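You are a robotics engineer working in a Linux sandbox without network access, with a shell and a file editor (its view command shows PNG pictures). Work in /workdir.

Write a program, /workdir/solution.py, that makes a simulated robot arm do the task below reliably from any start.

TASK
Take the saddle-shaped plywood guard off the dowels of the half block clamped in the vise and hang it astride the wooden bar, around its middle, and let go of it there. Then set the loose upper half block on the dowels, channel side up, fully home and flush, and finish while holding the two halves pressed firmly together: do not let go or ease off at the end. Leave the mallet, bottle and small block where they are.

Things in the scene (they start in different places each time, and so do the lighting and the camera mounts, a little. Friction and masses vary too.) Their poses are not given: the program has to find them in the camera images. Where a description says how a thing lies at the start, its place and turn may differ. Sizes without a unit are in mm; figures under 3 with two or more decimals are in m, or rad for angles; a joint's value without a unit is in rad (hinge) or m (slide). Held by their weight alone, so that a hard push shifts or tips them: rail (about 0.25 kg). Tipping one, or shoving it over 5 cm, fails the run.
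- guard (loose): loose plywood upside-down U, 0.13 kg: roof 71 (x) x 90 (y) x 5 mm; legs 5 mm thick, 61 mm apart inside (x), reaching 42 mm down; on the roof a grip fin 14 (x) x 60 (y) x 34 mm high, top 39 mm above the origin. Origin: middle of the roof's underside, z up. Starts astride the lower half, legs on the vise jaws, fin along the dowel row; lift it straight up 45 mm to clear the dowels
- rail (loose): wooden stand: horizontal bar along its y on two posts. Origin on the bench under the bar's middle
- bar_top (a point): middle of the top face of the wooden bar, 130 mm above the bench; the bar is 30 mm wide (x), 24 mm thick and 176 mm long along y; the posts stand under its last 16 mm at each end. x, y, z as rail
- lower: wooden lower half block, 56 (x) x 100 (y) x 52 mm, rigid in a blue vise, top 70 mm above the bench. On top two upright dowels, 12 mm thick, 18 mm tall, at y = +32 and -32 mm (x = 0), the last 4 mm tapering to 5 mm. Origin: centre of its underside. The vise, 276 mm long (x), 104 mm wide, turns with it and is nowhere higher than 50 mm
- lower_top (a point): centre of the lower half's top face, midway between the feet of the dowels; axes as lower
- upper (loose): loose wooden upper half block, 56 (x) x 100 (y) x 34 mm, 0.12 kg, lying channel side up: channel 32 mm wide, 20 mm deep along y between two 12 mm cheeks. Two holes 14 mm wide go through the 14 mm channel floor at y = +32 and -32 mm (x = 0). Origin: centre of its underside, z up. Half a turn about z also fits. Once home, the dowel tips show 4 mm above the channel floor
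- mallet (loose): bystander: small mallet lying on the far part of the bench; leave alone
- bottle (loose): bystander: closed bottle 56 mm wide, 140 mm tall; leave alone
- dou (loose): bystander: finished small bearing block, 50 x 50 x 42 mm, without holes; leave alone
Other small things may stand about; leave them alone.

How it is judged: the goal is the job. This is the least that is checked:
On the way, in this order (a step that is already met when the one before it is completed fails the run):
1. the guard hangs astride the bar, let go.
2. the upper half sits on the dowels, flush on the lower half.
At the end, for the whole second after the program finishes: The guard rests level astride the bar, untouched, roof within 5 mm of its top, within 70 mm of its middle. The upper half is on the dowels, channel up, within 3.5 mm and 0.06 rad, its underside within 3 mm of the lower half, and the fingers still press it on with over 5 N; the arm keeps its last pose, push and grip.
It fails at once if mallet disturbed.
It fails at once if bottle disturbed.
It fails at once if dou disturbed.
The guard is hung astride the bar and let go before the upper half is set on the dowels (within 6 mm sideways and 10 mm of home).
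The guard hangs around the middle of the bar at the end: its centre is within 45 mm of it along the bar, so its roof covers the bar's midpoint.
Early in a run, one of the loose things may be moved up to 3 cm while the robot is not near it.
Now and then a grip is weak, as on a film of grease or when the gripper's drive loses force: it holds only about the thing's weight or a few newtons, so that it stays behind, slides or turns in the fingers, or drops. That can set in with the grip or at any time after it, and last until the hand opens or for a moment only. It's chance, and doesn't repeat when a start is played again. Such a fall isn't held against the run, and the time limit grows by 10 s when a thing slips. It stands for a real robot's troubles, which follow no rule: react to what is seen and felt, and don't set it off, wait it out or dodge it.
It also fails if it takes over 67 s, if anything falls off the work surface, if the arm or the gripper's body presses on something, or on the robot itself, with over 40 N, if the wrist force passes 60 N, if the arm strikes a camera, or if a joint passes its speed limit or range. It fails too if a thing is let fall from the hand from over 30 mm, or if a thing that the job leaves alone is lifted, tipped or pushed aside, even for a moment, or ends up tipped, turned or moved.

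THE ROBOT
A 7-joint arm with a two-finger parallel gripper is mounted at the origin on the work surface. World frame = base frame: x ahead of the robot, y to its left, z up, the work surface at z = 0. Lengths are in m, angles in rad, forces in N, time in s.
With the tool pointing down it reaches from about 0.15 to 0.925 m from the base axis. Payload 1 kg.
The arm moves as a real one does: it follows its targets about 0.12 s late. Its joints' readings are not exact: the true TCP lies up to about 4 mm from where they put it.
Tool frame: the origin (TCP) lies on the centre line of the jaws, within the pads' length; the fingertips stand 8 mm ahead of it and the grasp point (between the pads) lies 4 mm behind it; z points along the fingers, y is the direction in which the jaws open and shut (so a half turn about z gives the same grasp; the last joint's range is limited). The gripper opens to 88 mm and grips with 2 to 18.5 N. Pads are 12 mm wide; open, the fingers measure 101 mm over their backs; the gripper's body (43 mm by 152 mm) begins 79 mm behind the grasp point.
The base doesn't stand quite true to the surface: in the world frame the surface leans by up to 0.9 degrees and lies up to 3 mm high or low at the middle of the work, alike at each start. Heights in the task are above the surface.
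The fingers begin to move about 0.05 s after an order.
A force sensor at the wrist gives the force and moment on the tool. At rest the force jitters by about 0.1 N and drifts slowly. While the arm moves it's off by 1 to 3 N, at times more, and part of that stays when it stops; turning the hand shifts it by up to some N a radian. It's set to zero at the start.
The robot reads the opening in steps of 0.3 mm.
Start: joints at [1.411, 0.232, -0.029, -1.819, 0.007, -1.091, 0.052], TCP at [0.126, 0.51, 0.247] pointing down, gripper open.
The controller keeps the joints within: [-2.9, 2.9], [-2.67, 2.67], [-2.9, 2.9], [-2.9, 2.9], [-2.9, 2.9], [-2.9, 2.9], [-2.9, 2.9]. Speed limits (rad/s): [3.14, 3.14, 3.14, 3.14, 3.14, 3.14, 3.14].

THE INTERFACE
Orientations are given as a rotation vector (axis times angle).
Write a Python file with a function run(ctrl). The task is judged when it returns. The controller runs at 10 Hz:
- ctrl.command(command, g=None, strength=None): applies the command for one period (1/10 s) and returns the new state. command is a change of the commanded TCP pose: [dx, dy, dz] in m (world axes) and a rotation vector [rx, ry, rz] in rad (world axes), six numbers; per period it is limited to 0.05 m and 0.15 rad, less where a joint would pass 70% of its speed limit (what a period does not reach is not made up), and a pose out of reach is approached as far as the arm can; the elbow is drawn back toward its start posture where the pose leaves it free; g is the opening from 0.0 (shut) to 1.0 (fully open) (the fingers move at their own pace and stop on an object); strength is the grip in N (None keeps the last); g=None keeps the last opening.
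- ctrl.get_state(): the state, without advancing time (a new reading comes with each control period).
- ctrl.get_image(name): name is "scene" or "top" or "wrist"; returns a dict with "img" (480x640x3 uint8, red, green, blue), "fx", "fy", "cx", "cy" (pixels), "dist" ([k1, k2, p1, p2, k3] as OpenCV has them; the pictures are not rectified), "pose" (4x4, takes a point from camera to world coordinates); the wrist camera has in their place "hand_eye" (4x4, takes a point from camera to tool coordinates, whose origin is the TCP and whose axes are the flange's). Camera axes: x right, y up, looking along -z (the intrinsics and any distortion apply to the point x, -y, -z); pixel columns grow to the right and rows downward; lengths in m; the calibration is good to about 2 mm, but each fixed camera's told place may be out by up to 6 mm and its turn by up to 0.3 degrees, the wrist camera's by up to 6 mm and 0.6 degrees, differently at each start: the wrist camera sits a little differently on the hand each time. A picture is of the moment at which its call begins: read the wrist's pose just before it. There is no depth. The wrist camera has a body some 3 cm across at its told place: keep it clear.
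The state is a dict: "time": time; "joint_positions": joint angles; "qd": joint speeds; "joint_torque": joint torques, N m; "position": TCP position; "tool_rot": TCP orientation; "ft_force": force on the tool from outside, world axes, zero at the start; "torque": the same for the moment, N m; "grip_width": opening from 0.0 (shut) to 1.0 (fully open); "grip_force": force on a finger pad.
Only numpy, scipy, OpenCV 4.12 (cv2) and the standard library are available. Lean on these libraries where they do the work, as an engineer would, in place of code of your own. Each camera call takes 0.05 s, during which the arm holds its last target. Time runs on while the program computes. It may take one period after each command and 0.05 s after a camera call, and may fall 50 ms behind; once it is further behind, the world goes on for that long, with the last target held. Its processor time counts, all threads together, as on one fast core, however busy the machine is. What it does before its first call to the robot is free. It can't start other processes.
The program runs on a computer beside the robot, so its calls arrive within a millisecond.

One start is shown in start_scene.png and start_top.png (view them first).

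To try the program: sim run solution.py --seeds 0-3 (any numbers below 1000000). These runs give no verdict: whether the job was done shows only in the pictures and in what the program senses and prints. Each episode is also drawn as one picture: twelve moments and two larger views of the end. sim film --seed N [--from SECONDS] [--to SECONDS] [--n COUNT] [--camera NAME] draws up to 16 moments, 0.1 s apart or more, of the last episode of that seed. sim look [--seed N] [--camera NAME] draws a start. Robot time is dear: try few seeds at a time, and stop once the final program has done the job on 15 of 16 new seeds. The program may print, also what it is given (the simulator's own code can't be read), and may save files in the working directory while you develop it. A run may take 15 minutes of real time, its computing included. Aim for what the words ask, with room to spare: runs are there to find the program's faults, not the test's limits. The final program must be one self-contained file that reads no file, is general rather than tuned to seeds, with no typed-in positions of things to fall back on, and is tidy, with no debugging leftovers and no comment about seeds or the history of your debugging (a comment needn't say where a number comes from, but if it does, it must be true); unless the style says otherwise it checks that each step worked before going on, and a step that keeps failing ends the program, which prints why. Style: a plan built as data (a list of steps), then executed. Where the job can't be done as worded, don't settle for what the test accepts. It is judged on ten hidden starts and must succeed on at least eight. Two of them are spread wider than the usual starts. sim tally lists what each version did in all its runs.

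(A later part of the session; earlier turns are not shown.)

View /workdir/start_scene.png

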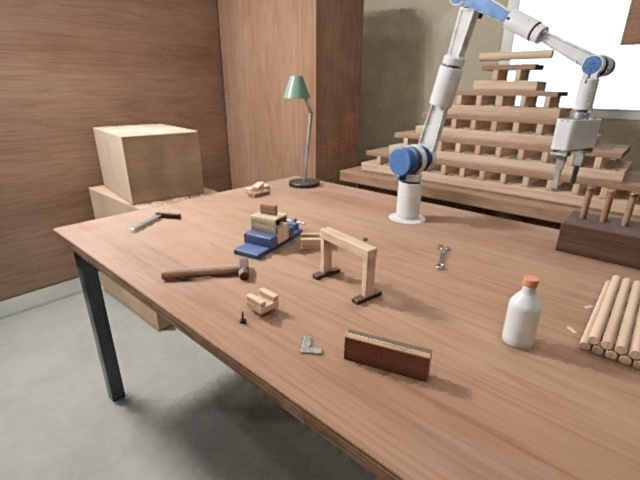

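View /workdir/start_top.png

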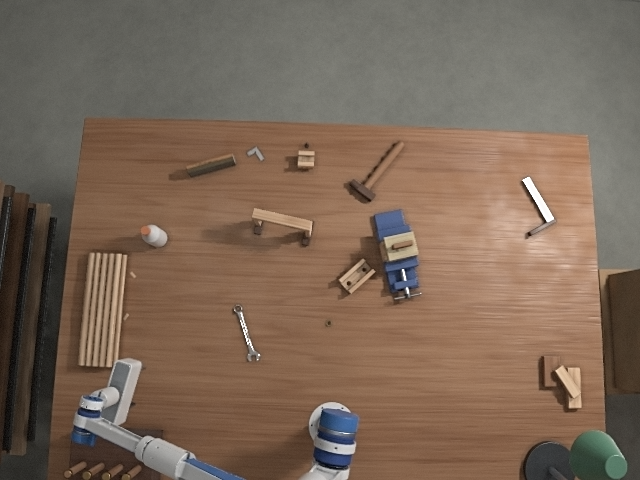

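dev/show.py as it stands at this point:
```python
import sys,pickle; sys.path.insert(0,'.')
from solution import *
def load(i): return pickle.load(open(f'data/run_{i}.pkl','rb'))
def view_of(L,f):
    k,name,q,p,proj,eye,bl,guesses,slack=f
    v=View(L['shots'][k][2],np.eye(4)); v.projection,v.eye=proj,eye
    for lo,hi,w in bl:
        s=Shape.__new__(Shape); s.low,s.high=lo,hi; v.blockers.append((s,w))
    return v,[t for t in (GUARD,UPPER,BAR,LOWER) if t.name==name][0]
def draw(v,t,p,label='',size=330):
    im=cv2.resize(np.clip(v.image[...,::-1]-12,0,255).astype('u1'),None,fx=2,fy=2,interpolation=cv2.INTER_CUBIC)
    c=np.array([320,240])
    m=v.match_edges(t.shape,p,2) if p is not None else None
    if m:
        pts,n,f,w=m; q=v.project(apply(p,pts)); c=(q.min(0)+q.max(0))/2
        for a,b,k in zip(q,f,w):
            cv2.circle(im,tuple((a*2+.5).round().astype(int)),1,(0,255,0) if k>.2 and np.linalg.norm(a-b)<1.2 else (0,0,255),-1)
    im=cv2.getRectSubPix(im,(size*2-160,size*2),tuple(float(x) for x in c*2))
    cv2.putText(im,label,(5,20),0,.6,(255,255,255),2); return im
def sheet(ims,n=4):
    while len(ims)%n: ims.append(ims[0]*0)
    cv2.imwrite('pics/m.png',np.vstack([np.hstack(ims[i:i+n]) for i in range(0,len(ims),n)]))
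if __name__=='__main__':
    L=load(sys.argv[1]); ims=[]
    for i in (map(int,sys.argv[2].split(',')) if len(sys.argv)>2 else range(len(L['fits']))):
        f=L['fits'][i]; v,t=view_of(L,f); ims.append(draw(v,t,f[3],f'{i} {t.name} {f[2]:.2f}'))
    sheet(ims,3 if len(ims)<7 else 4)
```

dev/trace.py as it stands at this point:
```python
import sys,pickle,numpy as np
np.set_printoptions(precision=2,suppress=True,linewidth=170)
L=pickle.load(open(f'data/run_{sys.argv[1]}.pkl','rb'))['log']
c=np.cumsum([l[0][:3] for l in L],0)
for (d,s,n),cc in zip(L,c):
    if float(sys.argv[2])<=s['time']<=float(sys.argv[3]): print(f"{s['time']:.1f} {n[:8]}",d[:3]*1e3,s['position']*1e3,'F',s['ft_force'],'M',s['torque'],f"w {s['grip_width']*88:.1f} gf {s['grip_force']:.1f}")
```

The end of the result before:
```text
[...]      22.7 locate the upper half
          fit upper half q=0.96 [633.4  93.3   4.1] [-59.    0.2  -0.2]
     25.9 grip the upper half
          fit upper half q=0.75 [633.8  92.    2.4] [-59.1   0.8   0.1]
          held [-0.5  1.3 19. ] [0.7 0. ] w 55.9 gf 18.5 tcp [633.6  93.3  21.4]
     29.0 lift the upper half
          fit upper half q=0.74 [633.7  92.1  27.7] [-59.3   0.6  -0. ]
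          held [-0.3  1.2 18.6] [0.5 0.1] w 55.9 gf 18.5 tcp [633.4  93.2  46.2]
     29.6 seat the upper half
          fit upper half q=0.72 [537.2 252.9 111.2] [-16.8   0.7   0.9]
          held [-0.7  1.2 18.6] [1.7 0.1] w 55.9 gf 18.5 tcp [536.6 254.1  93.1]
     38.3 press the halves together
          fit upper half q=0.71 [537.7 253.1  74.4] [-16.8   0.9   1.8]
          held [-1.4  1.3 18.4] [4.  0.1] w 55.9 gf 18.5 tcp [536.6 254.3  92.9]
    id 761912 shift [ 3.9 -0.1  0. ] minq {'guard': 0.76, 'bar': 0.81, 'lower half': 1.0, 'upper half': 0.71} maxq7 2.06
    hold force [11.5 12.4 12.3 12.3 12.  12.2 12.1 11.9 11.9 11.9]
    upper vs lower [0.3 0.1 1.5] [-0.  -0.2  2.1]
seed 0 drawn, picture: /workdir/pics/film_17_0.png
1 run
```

```bash
cd /workdir; python3 dev/show.py 761912 8,9,10,11,12,13; python3 dev/trace.py 761912 16.5 18.2;python3 dev/trace.py 761912 33.8 47
```

View /workdir/pics/m.png

View /workdir/pics/film_17_0.png

```text
16.5 hang the [0. 0. 0.] [ 582.66 -273.04  162.67] F [-0.67  0.23 -1.49] M [0.02 0.02 0.01] w 14.0 gf 18.5
16.6 hang the [0. 0. 0.] [ 582.97 -273.16  162.19] F [-0.44  0.05 -1.44] M [ 0.02  0.02 -0.01] w 14.0 gf 18.5
16.7 hang the [0. 0. 0.] [ 583.14 -273.21  162.15] F [-0.49  0.3  -1.4 ] M [0.03 0.03 0.01] w 14.0 gf 18.5
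16.8 hang the [0. 0. 0.] [ 583.12 -273.17  162.05] F [-0.51  0.23 -1.59] M [ 0.01  0.01 -0.01] w 14.0 gf 18.5
16.9 hang the [0. 0. 0.] [ 582.99 -273.11  161.88] F [-0.31  0.03 -1.43] M [-0.01  0.02  0.01] w 14.0 gf 18.5
17.0 hang the [ 0.  0. -1.] [ 583.02 -273.11  161.76] F [-0.48  0.01 -1.29] M [ 0.    0.01 -0.01] w 14.0 gf 18.5
17.1 hang the [ 0.  0. -1.] [ 583.04 -273.12  161.43] F [-0.47  0.16 -1.21] M [ 0.02  0.01 -0.  ] w 14.0 gf 18.5
17.2 hang the [ 0.  0. -1.] [ 583.04 -273.12  160.61] F [-0.46 -0.18 -1.34] M [ 0.01  0.03 -0.01] w 14.0 gf 18.5
17.3 hang the [ 0.  0. -1.] [ 582.99 -273.1   159.42] F [-0.51  0.06 -1.63] M [0.02 0.02 0.01] w 14.0 gf 18.5
17.4 hang the [ 0.  0. -1.] [ 582.98 -273.08  158.28] F [-0.57 -0.15 -1.78] M [-0.  0. -0.] w 14.0 gf 18.5
17.5 hang the [ 0.  0. -1.] [ 582.97 -273.08  157.21] F [-0.45  0.05 -2.05] M [0.01 0.02 0.01] w 14.0 gf 18.5
17.6 hang the [ 0.  0. -1.] [ 583.   -273.15  156.27] F [-0.65  0.13 -0.41] M [0.07 0.04 0.  ] w 14.0 gf 18.5
17.7 hang the [ 0.  0. -1.] [ 583.15 -273.29  156.01] F [-1.77  0.55  2.03] M [0.24 0.26 0.03] w 14.0 gf 18.5
17.8 hang the [0. 0. 0.] [ 583.67 -273.54  155.28] F [-0.49  0.2   0.  ] M [0.01 0.02 0.01] w 18.0 gf 0.0
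17.9 hang the [0. 0. 0.] [ 583.13 -273.13  154.2 ] F [-0.51  0.28  0.09] M [0.01 0.02 0.01] w 33.9 gf 0.0
18.0 hang the [0. 0. 0.] [ 583.09 -273.1   154.  ] F [-0.42  0.05  0.09] M [ 0.03 -0.    0.  ] w 42.9 gf 0.0
18.1 hang the [0. 0. 0.] [ 583.07 -273.11  153.97] F [-0.51  0.11  0.14] M [ 0.02  0.   -0.  ] w 43.9 gf 0.0
33.9 seat the [0. 0. 0.] [536.32 253.63 129.86] F [ 0.07  0.04 -1.3 ] M [ 0. -0.  0.] w 55.9 gf 18.5
34.5 seat the [-0.   -0.01 -2.33] [536.64 253.89 129.73] F [-0.26  0.17 -1.18] M [ 0.  0. -0.] w 55.9 gf 18.5
34.6 seat the [-0.01 -0.02 -5.13] [537.78 254.42 128.29] F [ 0.01  0.31 -1.05] M [ 0.    0.   -0.01] w 55.9 gf 18.5
34.7 seat the [-0.01 -0.02 -5.13] [537.37 254.53 123.75] F [ 0.27 -0.08 -0.91] M [-0.01 -0.   -0.01] w 55.9 gf 18.5
34.8 seat the [-0.   -0.01 -2.33] [536.25 254.56 118.48] F [ 0.2   0.64 -1.06] M [-0.01  0.   -0.  ] w 55.9 gf 18.5
34.9 seat the [0. 0. 0.] [535.97 254.19 115.54] F [ 0.04  0.34 -1.69] M [-0.01  0.   -0.  ] w 55.9 gf 18.5
35.0 seat the [0. 0. 0.] [536.52 253.35 115.01] F [ 0.2   0.12 -1.58] M [-0.01 -0.   -0.02] w 55.9 gf 18.5
35.1 seat the [0. 0. 0.] [536.61 252.93 114.96] F [ 0.32  0.09 -1.38] M [-0.02 -0.   -0.01] w 55.9 gf 18.5
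35.2 seat the [0. 0. 0.] [536.36 252.95 114.85] F [ 0.21  0.22 -1.19] M [-0.01 -0.    0.  ] w 55.9 gf 18.5
35.3 seat the [0. 0. 0.] [536.07 253.04 114.68] F [-0.06  0.11 -1.29] M [-0.02 -0.   -0.  ] w 55.9 gf 18.5
35.4 seat the [0. 0. 0.] [535.79 253.08 114.51] F [ 0.18 -0.08 -1.29] M [-0.    0.   -0.01] w 55.9 gf 18.5
35.5 seat the [0. 0. 0.] [535.84 253.22 114.55] F [ 0.03 -0.15 -1.25] M [-0.02 -0.    0.01] w 55.9 gf 18.5
35.6 seat the [0. 0. 0.] [536.11 253.43 114.74] F [ 0.08 -0.05 -1.36] M [-0.01  0.01 -0.01] w 55.9 gf 18.5
35.7 seat the [0. 0. 0.] [536.26 253.54 114.84] F [ 0.1   0.01 -1.14] M [-0.03  0.01 -0.01] w 55.9 gf 18.5
35.8 seat the [0. 0. 0.] [536.35 253.6  114.9 ] F [-0.01  0.17 -1.34] M [-0.01  0.    0.01] w 55.9 gf 18.5
35.9 seat the [0. 0. 0.] [536.41 253.62 114.92] F [-0.16  0.07 -1.34] M [-0.02 -0.   -0.01] w 55.9 gf 18.5
36.0 seat the [ 0.  0. -1.] [536.39 253.61 114.82] F [-0.07  0.1  -1.14] M [-0.    0.01  0.01] w 55.9 gf 18.5
36.1 seat the [ 0.  0. -1.] [536.42 253.62 114.15] F [-0.16 -0.06 -1.19] M [-0.02  0.01 -0.01] w 55.9 gf 18.5
36.2 seat the [ 0.  0. -1.] [536.62 253.73 113.27] F [-0.11  0.05 -1.48] M [-0.01  0.    0.01] w 55.9 gf 18.5
36.3 seat the [ 0.  0. -1.] [536.84 253.84 112.4 ] F [ 0.02  0.04 -1.23] M [-0.  0. -0.] w 55.9 gf 18.5
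36.4 seat the [ 0.  0. -1.] [537.07 253.95 111.55] F [ 0.    0.07 -1.35] M [-0.02 -0.    0.  ] w 55.9 gf 18.5
36.5 seat the [ 0.  0. -1.] [537.2  254.01 110.64] F [ 0.55  0.01 -1.34] M [-0.01  0.01 -0.01] w 55.9 gf 18.5
36.6 seat the [ 0.  0. -1.] [536.87 253.85 109.42] F [-0.01  0.13 -1.19] M [-0.01  0.01  0.  ] w 55.9 gf 18.5
36.7 seat the [ 0.  0. -1.] [536.65 253.73 108.26] F [-0.12  0.33 -1.33] M [-0.01  0.01 -0.  ] w 55.9 gf 18.5
36.8 seat the [ 0.  0. -1.] [536.55 253.68 107.19] F [-0.05  0.09 -1.08] M [-0.    0.01  0.  ] w 55.9 gf 18.5
36.9 seat the [ 0.  0. -1.] [536.49 253.65 106.15] F [ 0.16  0.57 -1.45] M [-0.02 -0.01 -0.01] w 55.9 gf 18.5
37.0 seat the [ 0.  0. -1.] [536.47 253.64 105.14] F [ 0.29 -0.11 -1.45] M [-0.   -0.01  0.  ] w 55.9 gf 18.5
37.1 seat the [ 0.  0. -1.] [536.47 253.63 104.14] F [ 0.11 -0.04 -1.34] M [-0.01 -0.01  0.  ] w 55.9 gf 18.5
37.2 seat the [ 0.  0. -1.] [536.47 253.62 103.13] F [ 0.12  0.08 -1.06] M [-0.01 -0.02  0.01] w 55.9 gf 18.5
37.3 seat the [ 0.  0. -1.] [536.47 253.62 102.13] F [ 0.24  0.14 -1.05] M [-0.01 -0.03 -0.  ] w 55.9 gf 18.5
37.4 seat the [ 0.  0. -1.] [536.48 253.62 101.14] F [ 0.32 -0.04 -1.08] M [-0.   -0.03 -0.01] w 55.9 gf 18.5
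37.5 seat the [ 0.  0. -1.] [536.47 253.63 100.13] F [ 0.23 -0.12 -1.26] M [-0.   -0.03 -0.01] w 55.9 gf 18.5
37.6 seat the [ 0.  0. -1.] [536.47 253.63  99.12] F [ 0.25 -0.12 -1.26] M [-0.02 -0.04 -0.  ] w 55.9 gf 18.5
37.7 seat the [ 0.  0. -1.] [536.48 253.64  98.1 ] F [ 0.18  0.07 -1.03] M [ 0.   -0.03 -0.01] w 55.9 gf 18.5
37.8 seat the [ 0.  0. -1.] [536.48 253.63  97.12] F [ 0.19  0.18 -1.03] M [-0.   -0.04 -0.  ] w 55.9 gf 18.5
37.9 seat the [ 0.  0. -1.] [536.48 253.63  96.12] F [ 0.07  0.02 -1.  ] M [-0.01 -0.04 -0.01] w 55.9 gf 18.5
38.0 seat the [ 0.  0. -1.] [536.48 253.62  95.13] F [ 0.11  0.33 -1.24] M [-0.   -0.04  0.01] w 55.9 gf 18.5
38.1 seat the [ 0.  0. -1.] [536.49 253.63  94.14] F [ 0.04  0.09 -1.07] M [ 0.   -0.05 -0.  ] w 55.9 gf 18.5
38.2 seat the [ 0.  0. -1.] [536.53 253.8   93.66] F [-0.29  0.09  2.71] M [-0.1   0.18 -0.01] w 55.9 gf 18.5
38.3 seat the [ 0.  0. -1.] [536.65 254.07  93.1 ] F [-0.57  0.45  3.27] M [-0.08  0.33 -0.05] w 55.9 gf 18.5
38.4 press th [ 0.    0.   -0.22] [536.7  254.21  92.8 ] F [-1.85  0.    9.07] M [-0.04  0.69 -0.02] w 55.9 gf 18.5
38.5 press th [-0.03 -0.   -0.05] [536.7  254.22  92.81] F [-2.28  0.    8.96] M [-0.09  0.76 -0.03] w 55.9 gf 18.5
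38.6 press th [-0.08 -0.   -0.05] [536.69 254.23  92.8 ] F [-2.39 -0.    8.61] M [-0.11  0.77 -0.01] w 55.9 gf 18.5
38.7 press th [-0.09 -0.   -0.06] [536.69 254.22  92.81] F [-2.36 -0.02  9.42] M [-0.11  0.79 -0.01] w 55.9 gf 18.5
38.8 press th [-0.08 -0.   -0.04] [536.69 254.23  92.8 ] F [-2.31 -0.18  9.26] M [-0.1   0.79 -0.  ] w 55.9 gf 18.5
38.9 press th [-0.08 -0.01 -0.04] [536.69 254.22  92.82] F [-2.31 -0.13  8.75] M [-0.12  0.76 -0.03] w 55.9 gf 18.5
39.0 press th [-0.08 -0.01 -0.06] [536.69 254.23  92.83] F [-2.21 -0.25  8.54] M [-0.14  0.76 -0.01] w 55.9 gf 18.5
39.1 press th [-0.07 -0.01 -0.07] [536.68 254.23  92.81] F [-2.23 -0.06  9.52] M [-0.13  0.78 -0.01] w 55.9 gf 18.5
39.2 press th [-0.07 -0.   -0.04] [536.68 254.23  92.82] F [-2.38 -0.04  9.17] M [-0.11  0.77  0.01] w 55.9 gf 18.5
39.3 press th [-0.09 -0.   -0.05] [536.68 254.23  92.83] F [-2.29 -0.11  9.06] M [-0.14  0.77  0.01] w 55.9 gf 18.5
39.4 press th [-0.08 -0.01 -0.05] [536.68 254.23  92.82] F [-2.06 -0.27  9.27] M [-0.12  0.76 -0.01] w 55.9 gf 18.5
39.5 press th [-0.06 -0.01 -0.04] [536.68 254.24  92.84] F [-2.11 -0.26  8.97] M [-0.14  0.74 -0.01] w 55.9 gf 18.5
39.6 press th [-0.06 -0.01 -0.05] [536.67 254.24  92.82] F [-2.08 -0.13  9.9 ] M [-0.12  0.77 -0.  ] w 55.9 gf 18.5
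39.7 press th [-0.06 -0.01 -0.02] [536.67 254.24  92.83] F [-2.12 -0.21  9.79] M [-0.12  0.76  0.01] w 55.9 gf 18.5
39.8 press th [-0.06 -0.01 -0.03] [536.67 254.25  92.84] F [-1.98 -0.15  9.4 ] M [-0.12  0.76 -0.  ] w 55.9 gf 18.5
39.9 press th [-0.05 -0.01 -0.04] [536.67 254.25  92.84] F [-1.92 -0.13  9.95] M [-0.14  0.74  0.01] w 55.9 gf 18.5
40.0 press th [-0.04 -0.   -0.02] [536.66 254.24  92.84] F [-1.98 -0.02  9.41] M [-0.12  0.73  0.  ] w 55.9 gf 18.5
40.1 press th [-0.05 -0.   -0.04] [536.67 254.24  92.85] F [-1.88 -0.1   9.14] M [-0.13  0.72  0.  ] w 55.9 gf 18.5
40.2 press th [-0.04 -0.   -0.05] [536.66 254.24  92.84] F [-1.76 -0.1   9.55] M [-0.14  0.7  -0.01] w 55.9 gf 18.5
40.3 press th [-0.02 -0.   -0.04] [536.66 254.25  92.84] F [-1.81 -0.22 10.36] M [-0.12  0.74  0.  ] w 55.9 gf 18.5
40.4 press th [-0.03 -0.01 -0.01] [536.65 254.25  92.84] F [-1.87 -0.18 10.4 ] M [-0.12  0.73  0.01] w 55.9 gf 18.5
40.5 press th [-0.04 -0.01 -0.01] [536.66 254.25  92.85] F [-1.76 -0.14 10.06] M [-0.12  0.72  0.01] w 55.9 gf 18.5
40.6 press th [-0.02 -0.   -0.02] [536.65 254.25  92.85] F [-1.9  -0.01  9.99] M [-0.12  0.71 -0.  ] w 55.9 gf 18.5
40.7 press th [-0.04 -0.   -0.02] [536.65 254.25  92.86] F [-1.77 -0.19  9.83] M [-0.11  0.69  0.01] w 55.9 gf 18.5
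40.8 press th [-0.03 -0.   -0.03] [536.65 254.25  92.84] F [-1.85 -0.04 10.47] M [-0.1   0.74  0.02] w 55.9 gf 18.5
40.9 press th [-0.03 -0.   -0.01] [536.65 254.25  92.85] F [-1.75 -0.06 10.49] M [-0.1   0.71  0.02] w 55.9 gf 18.5
41.0 press th [-0.02 -0.   -0.01] [536.65 254.25  92.84] F [-1.84 -0.04 10.33] M [-0.12  0.7   0.01] w 55.9 gf 18.5
41.1 press th [-0.03 -0.   -0.01] [536.64 254.25  92.85] F [-1.67 -0.01 10.17] M [-0.11  0.68  0.01] w 55.9 gf 18.5
41.2 press th [-0.01 -0.   -0.02] [536.64 254.26  92.85] F [-1.66 -0.2   9.9 ] M [-0.11  0.67  0.02] w 55.9 gf 18.5
41.3 press th [-0.02 -0.   -0.02] [536.65 254.25  92.86] F [-1.63 -0.    9.86] M [-0.11  0.66  0.02] w 55.9 gf 18.5
42.0 press th [0. 0. 0.] [536.65 254.26  92.84] F [-1.66  0.04 10.78] M [-0.08  0.69  0.  ] w 55.9 gf 18.5
42.1 press th [0. 0. 0.] [536.65 254.26  92.83] F [-1.52 -0.16 10.5 ] M [-0.11  0.66 -0.  ] w 55.9 gf 18.5
42.2 press th [0. 0. 0.] [536.65 254.25  92.84] F [-1.45  0.01 10.35] M [-0.08  0.66  0.01] w 55.9 gf 18.5
42.3 press th [0. 0. 0.] [536.65 254.26  92.84] F [-1.39  0.04 10.31] M [-0.08  0.63 -0.01] w 55.9 gf 18.5
42.4 press th [0. 0. 0.] [536.65 254.25  92.85] F [-1.35  0.12 10.07] M [-0.08  0.61  0.01] w 55.9 gf 18.5
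42.5 press th [0. 0. 0.] [536.65 254.27  92.84] F [-1.36  0.04 10.45] M [-0.07  0.62 -0.01] w 55.9 gf 18.5
42.6 press th [0. 0. 0.] [536.65 254.26  92.84] F [-1.26  0.19 10.81] M [-0.06  0.63 -0.  ] w 55.9 gf 18.5
42.7 press th [0. 0. 0.] [536.64 254.26  92.84] F [-1.19  0.24 10.59] M [-0.05  0.58 -0.01] w 55.9 gf 18.5
42.8 press th [0. 0. 0.] [536.65 254.26  92.84] F [-1.12  0.07 10.39] M [-0.06  0.57 -0.02] w 55.9 gf 18.5
42.9 press th [0. 0. 0.] [536.64 254.26  92.85] F [-1.08  0.16 10.47] M [-0.06  0.58  0.  ] w 55.9 gf 18.5
43.0 press th [0. 0. 0.] [536.65 254.26  92.84] F [-0.99  0.35 10.13] M [-0.06  0.56 -0.01] w 55.9 gf 18.5
43.1 press th [0. 0. 0.] [536.63 254.26  92.84] F [-1.02  0.09 10.14] M [-0.03  0.56 -0.01] w 55.9 gf 18.5
43.2 press th [0. 0. 0.] [536.64 254.27  92.84] F [-1.06  0.31 11.  ] M [-0.03  0.59  0.  ] w 55.9 gf 18.5
43.3 press th [0. 0. 0.] [536.64 254.25  92.84] F [-0.97  0.22 10.83] M [-0.03  0.56 -0.01] w 55.9 gf 18.5
43.4 press th [0. 0. 0.] [536.64 254.26  92.84] F [-1.04  0.11 10.67] M [-0.03  0.56 -0.01] w 55.9 gf 18.5
43.5 press th [0. 0. 0.] [536.63 254.25  92.84] F [-0.8   0.34 10.55] M [-0.04  0.55 -0.01] w 55.9 gf 18.5
43.6 press th [0. 0. 0.] [536.64 254.26  92.84] F [-0.98  0.42 10.43] M [-0.03  0.54 -0.01] w 55.9 gf 18.5
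43.7 press th [0. 0. 0.] [536.64 254.26  92.84] F [-0.73  0.42 10.44] M [-0.02  0.5  -0.02] w 55.9 gf 18.5
43.8 press th [0. 0. 0.] [536.64 254.26  92.85] F [-0.83  0.3  10.35] M [-0.03  0.51  0.01] w 55.9 gf 18.5
43.9 press th [0. 0. 0.] [536.64 254.26  92.85] F [-0.93  0.43 10.31] M [-0.04  0.48 -0.02] w 55.9 gf 18.5
44.0 press th [0. 0. 0.] [536.64 254.26  92.85] F [-0.87  0.21 10.26] M [-0.03  0.51 -0.01] w 55.9 gf 18.5
44.1 press th [0. 0. 0.] [536.64 254.26  92.84] F [-0.84  0.42 11.12] M [-0.02  0.54 -0.01] w 55.9 gf 18.5
44.2 press th [0. 0. 0.] [536.64 254.26  92.84] F [-0.67  0.44 10.99] M [-0.02  0.53 -0.01] w 55.9 gf 18.5
44.3 press th [0. 0. 0.] [536.63 254.27  92.85] F [-0.63  0.44 11.05] M [ 0.    0.51 -0.  ] w 55.9 gf 18.5
44.4 press th [0. 0. 0.] [536.64 254.26  92.85] F [-0.66  0.39 10.74] M [-0.02  0.51 -0.  ] w 55.9 gf 18.5
44.5 press th [0. 0. 0.] [536.63 254.26  92.84] F [-0.67  0.37 10.9 ] M [-0.02  0.49 -0.01] w 55.9 gf 18.5
44.6 press th [0. 0. 0.] [536.63 254.26  92.85] F [-0.38  0.51 10.82] M [-0.    0.48 -0.01] w 55.9 gf 18.5
44.7 press th [0. 0. 0.] [536.63 254.26  92.84] F [-0.62  0.48 10.66] M [-0.01  0.47 -0.01] w 55.9 gf 18.5
44.8 press th [0. 0. 0.] [536.63 254.25  92.85] F [-0.59  0.48 10.62] M [-0.02  0.47 -0.03] w 55.9 gf 18.5
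44.9 press th [0. 0. 0.] [536.63 254.26  92.86] F [-0.66  0.47 10.6 ] M [ 0.    0.46 -0.01] w 55.9 gf 18.5
```

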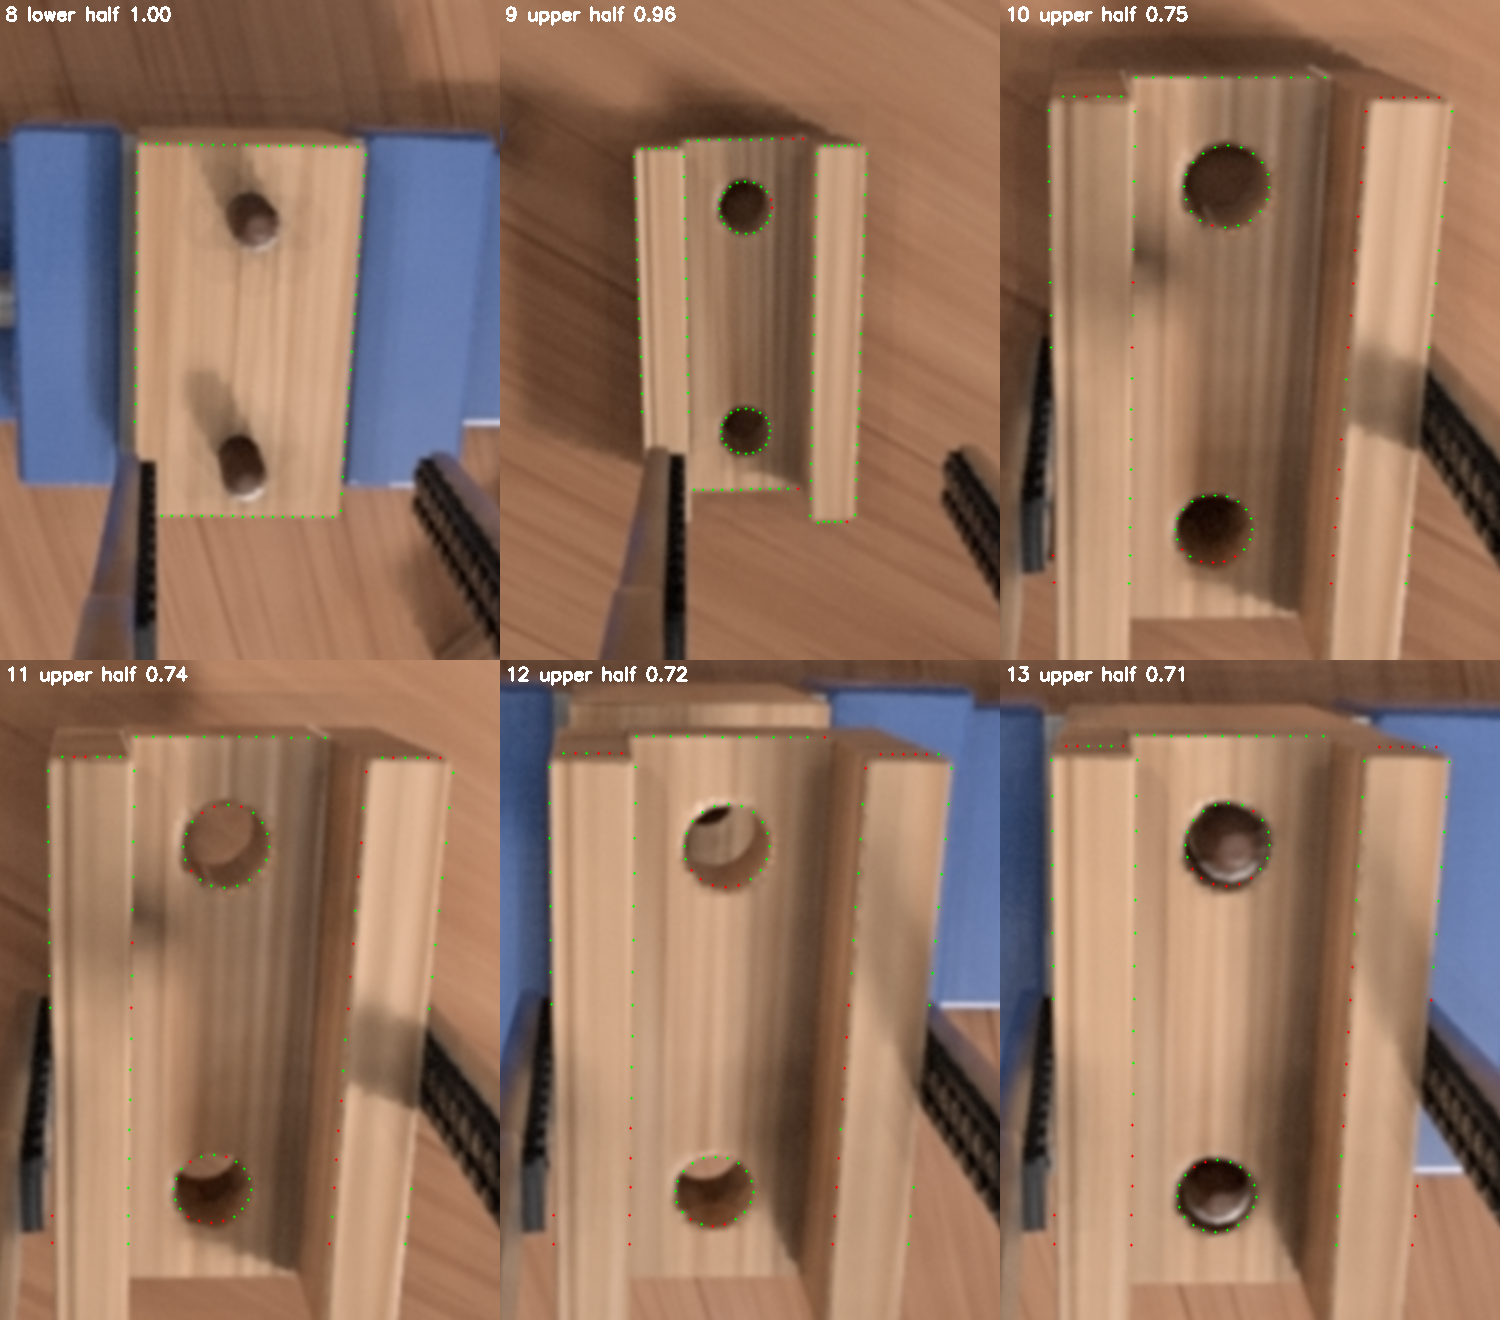

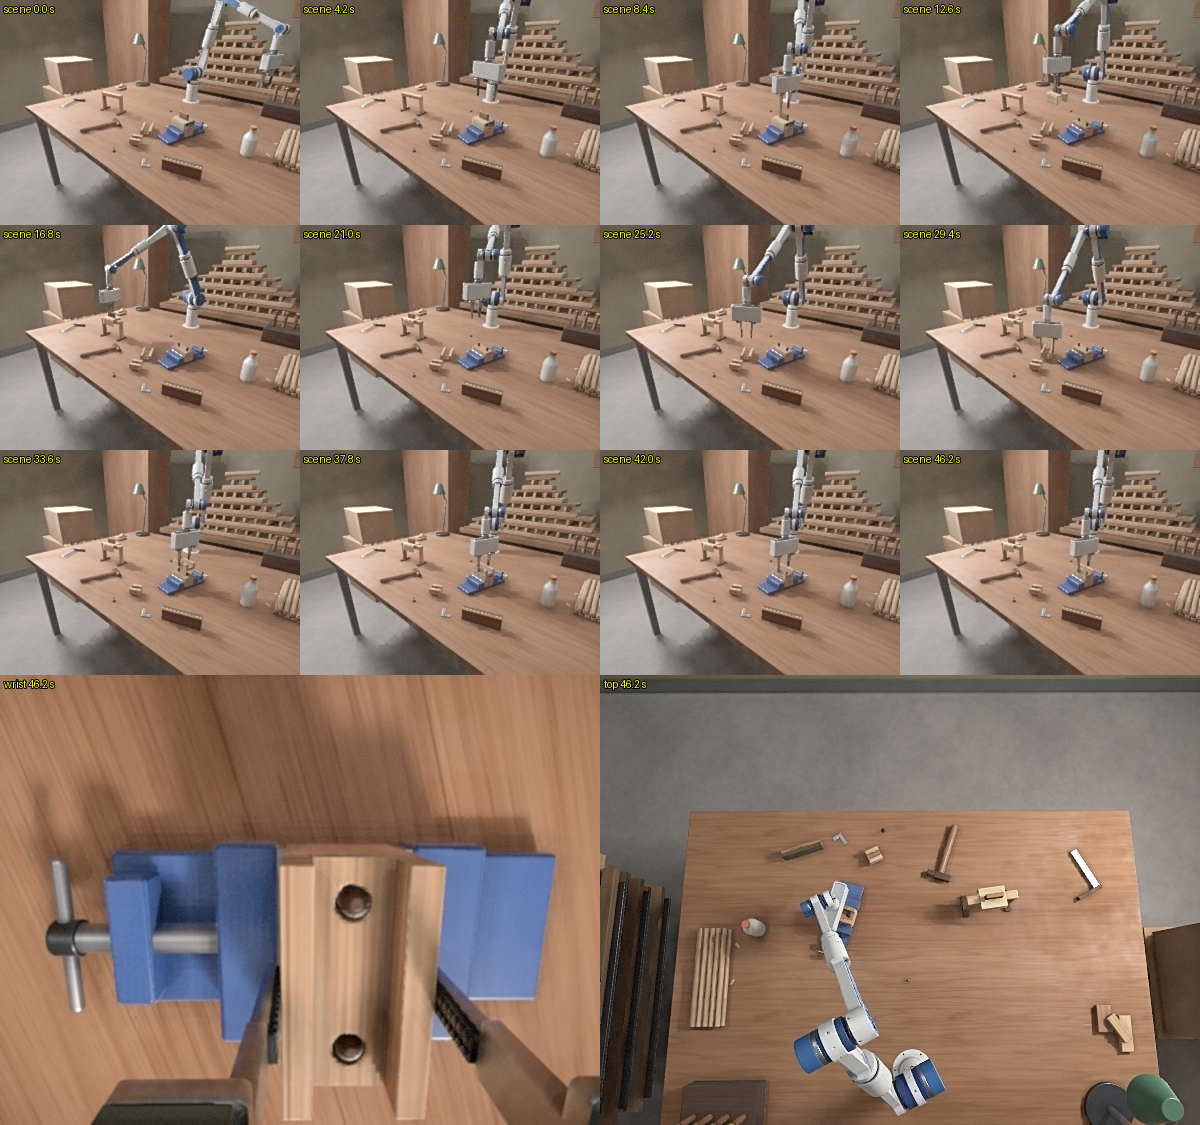

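```bash
cd /workdir; cat > dev/t4.py <<'E'
import sys; sys.path.insert(0,'dev')
from show import *
np.set_printoptions(precision=2,suppress=True)
L=load('761912')
# lever of the force sensor
S=[s for d,s,n in L['log'] if s['time']>38.5]
F=np.array([s['ft_force'] for s in S]);M=np.array([s['torque'] for s in S])
print('lever',np.linalg.lstsq(np.c_[F[:,0],F[:,2],np.ones(len(F))],M[:,1],rcond=None)[0],np.linalg.lstsq(np.c_[F[:,1],F[:,2],np.ones(len(F))],M[:,0],rcond=None)[0])
def hs(opening):
    y=opening/MM/2
    return Shape([(-6,6,s*y,s*y+s*7,-45,8) if s>0 else (-6,6,-y-7,-y,-45,8) for s in (1,-1)]+[(-8,8,y,y+14,-72,-45),(-8,8,-y-14,-y,-72,-45),(-12,12,y-3,y+45,-90,-72),(-12,12,-y-45,-y+3,-90,-72)])
ims=[]
for i in (3,6,10,11,12,13):
    f=L['fits'][i]; v,t=view_of(L,f); tool=v.blockers[0][1]; v.blockers=[(hs(t.grip_width),tool)]
    for sl in (0.05,0.01):
        q,p=v.fit(t.shape,f[7][0],GRIPPED*[1,1,1,sl/.05,1,1]); h=inv(tool)@p
        print(i,round(q,2),h[:3,3]*1e3,np.degrees(h[:2,2]))
    ims.append(draw(v,t,p,size=400))
sheet(ims,3)
rows=[]
for i in range(12):
    d=pickle.load(open(f'data/still_{i}.pkl','rb')); v=View(d['top'],d['top']['pose'])
    im=v.image-12; r=im[...,2]/im[...,0]; r=r/np.median(r[150:350,100:550])
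    m=cv2.morphologyEx(((r>1.35)&(im[...,0]>im[...,2]*.85)).astype('u1'),cv2.MORPH_OPEN,np.ones((7,7)))
    o=im[...,::-1].clip(0,255).astype('u1').copy(); o[m>0]=(0,255,0); rows.append(o[110:350,70:590])
cv2.imwrite('pics/m2.png',np.vstack([np.hstack(rows[i:i+3]) for i in range(0,len(rows),3)]))
E
python3 dev/t4.py
```

View /workdir/pics/m.png

View /workdir/pics/m2.png

```text
lever [-0.2   0.03  0.08] [ 0.15  0.01 -0.23]
3 0.88 [-0.16  0.94 21.61] [-0.07 -0.14]
3 0.88 [-0.17  0.94 21.6 ] [-0.05 -0.13]
6 0.88 [-0.13  1.05 22.35] [-1.46 -0.1 ]
6 0.8 [-0.41  1.08 22.35] [-0.17 -0.08]
10 0.77 [-0.57  1.23 18.57] [1.18 0.15]
10 0.69 [-0.11  1.13 17.7 ] [0.54 0.21]
11 0.71 [-0.64  1.23 18.59] [1.12 0.13]
11 0.72 [-0.55  1.21 18.45] [1.01 0.14]
12 0.73 [-0.54  1.28 18.63] [1.2  0.21]
12 0.73 [-0.97  1.3  18.88] [0.59 0.22]
13 0.71 [-1.15  1.31 18.31] [3.02 0.15]
13 0.67 [-0.74  1.15 17.35] [2.01 0.2 ]
```

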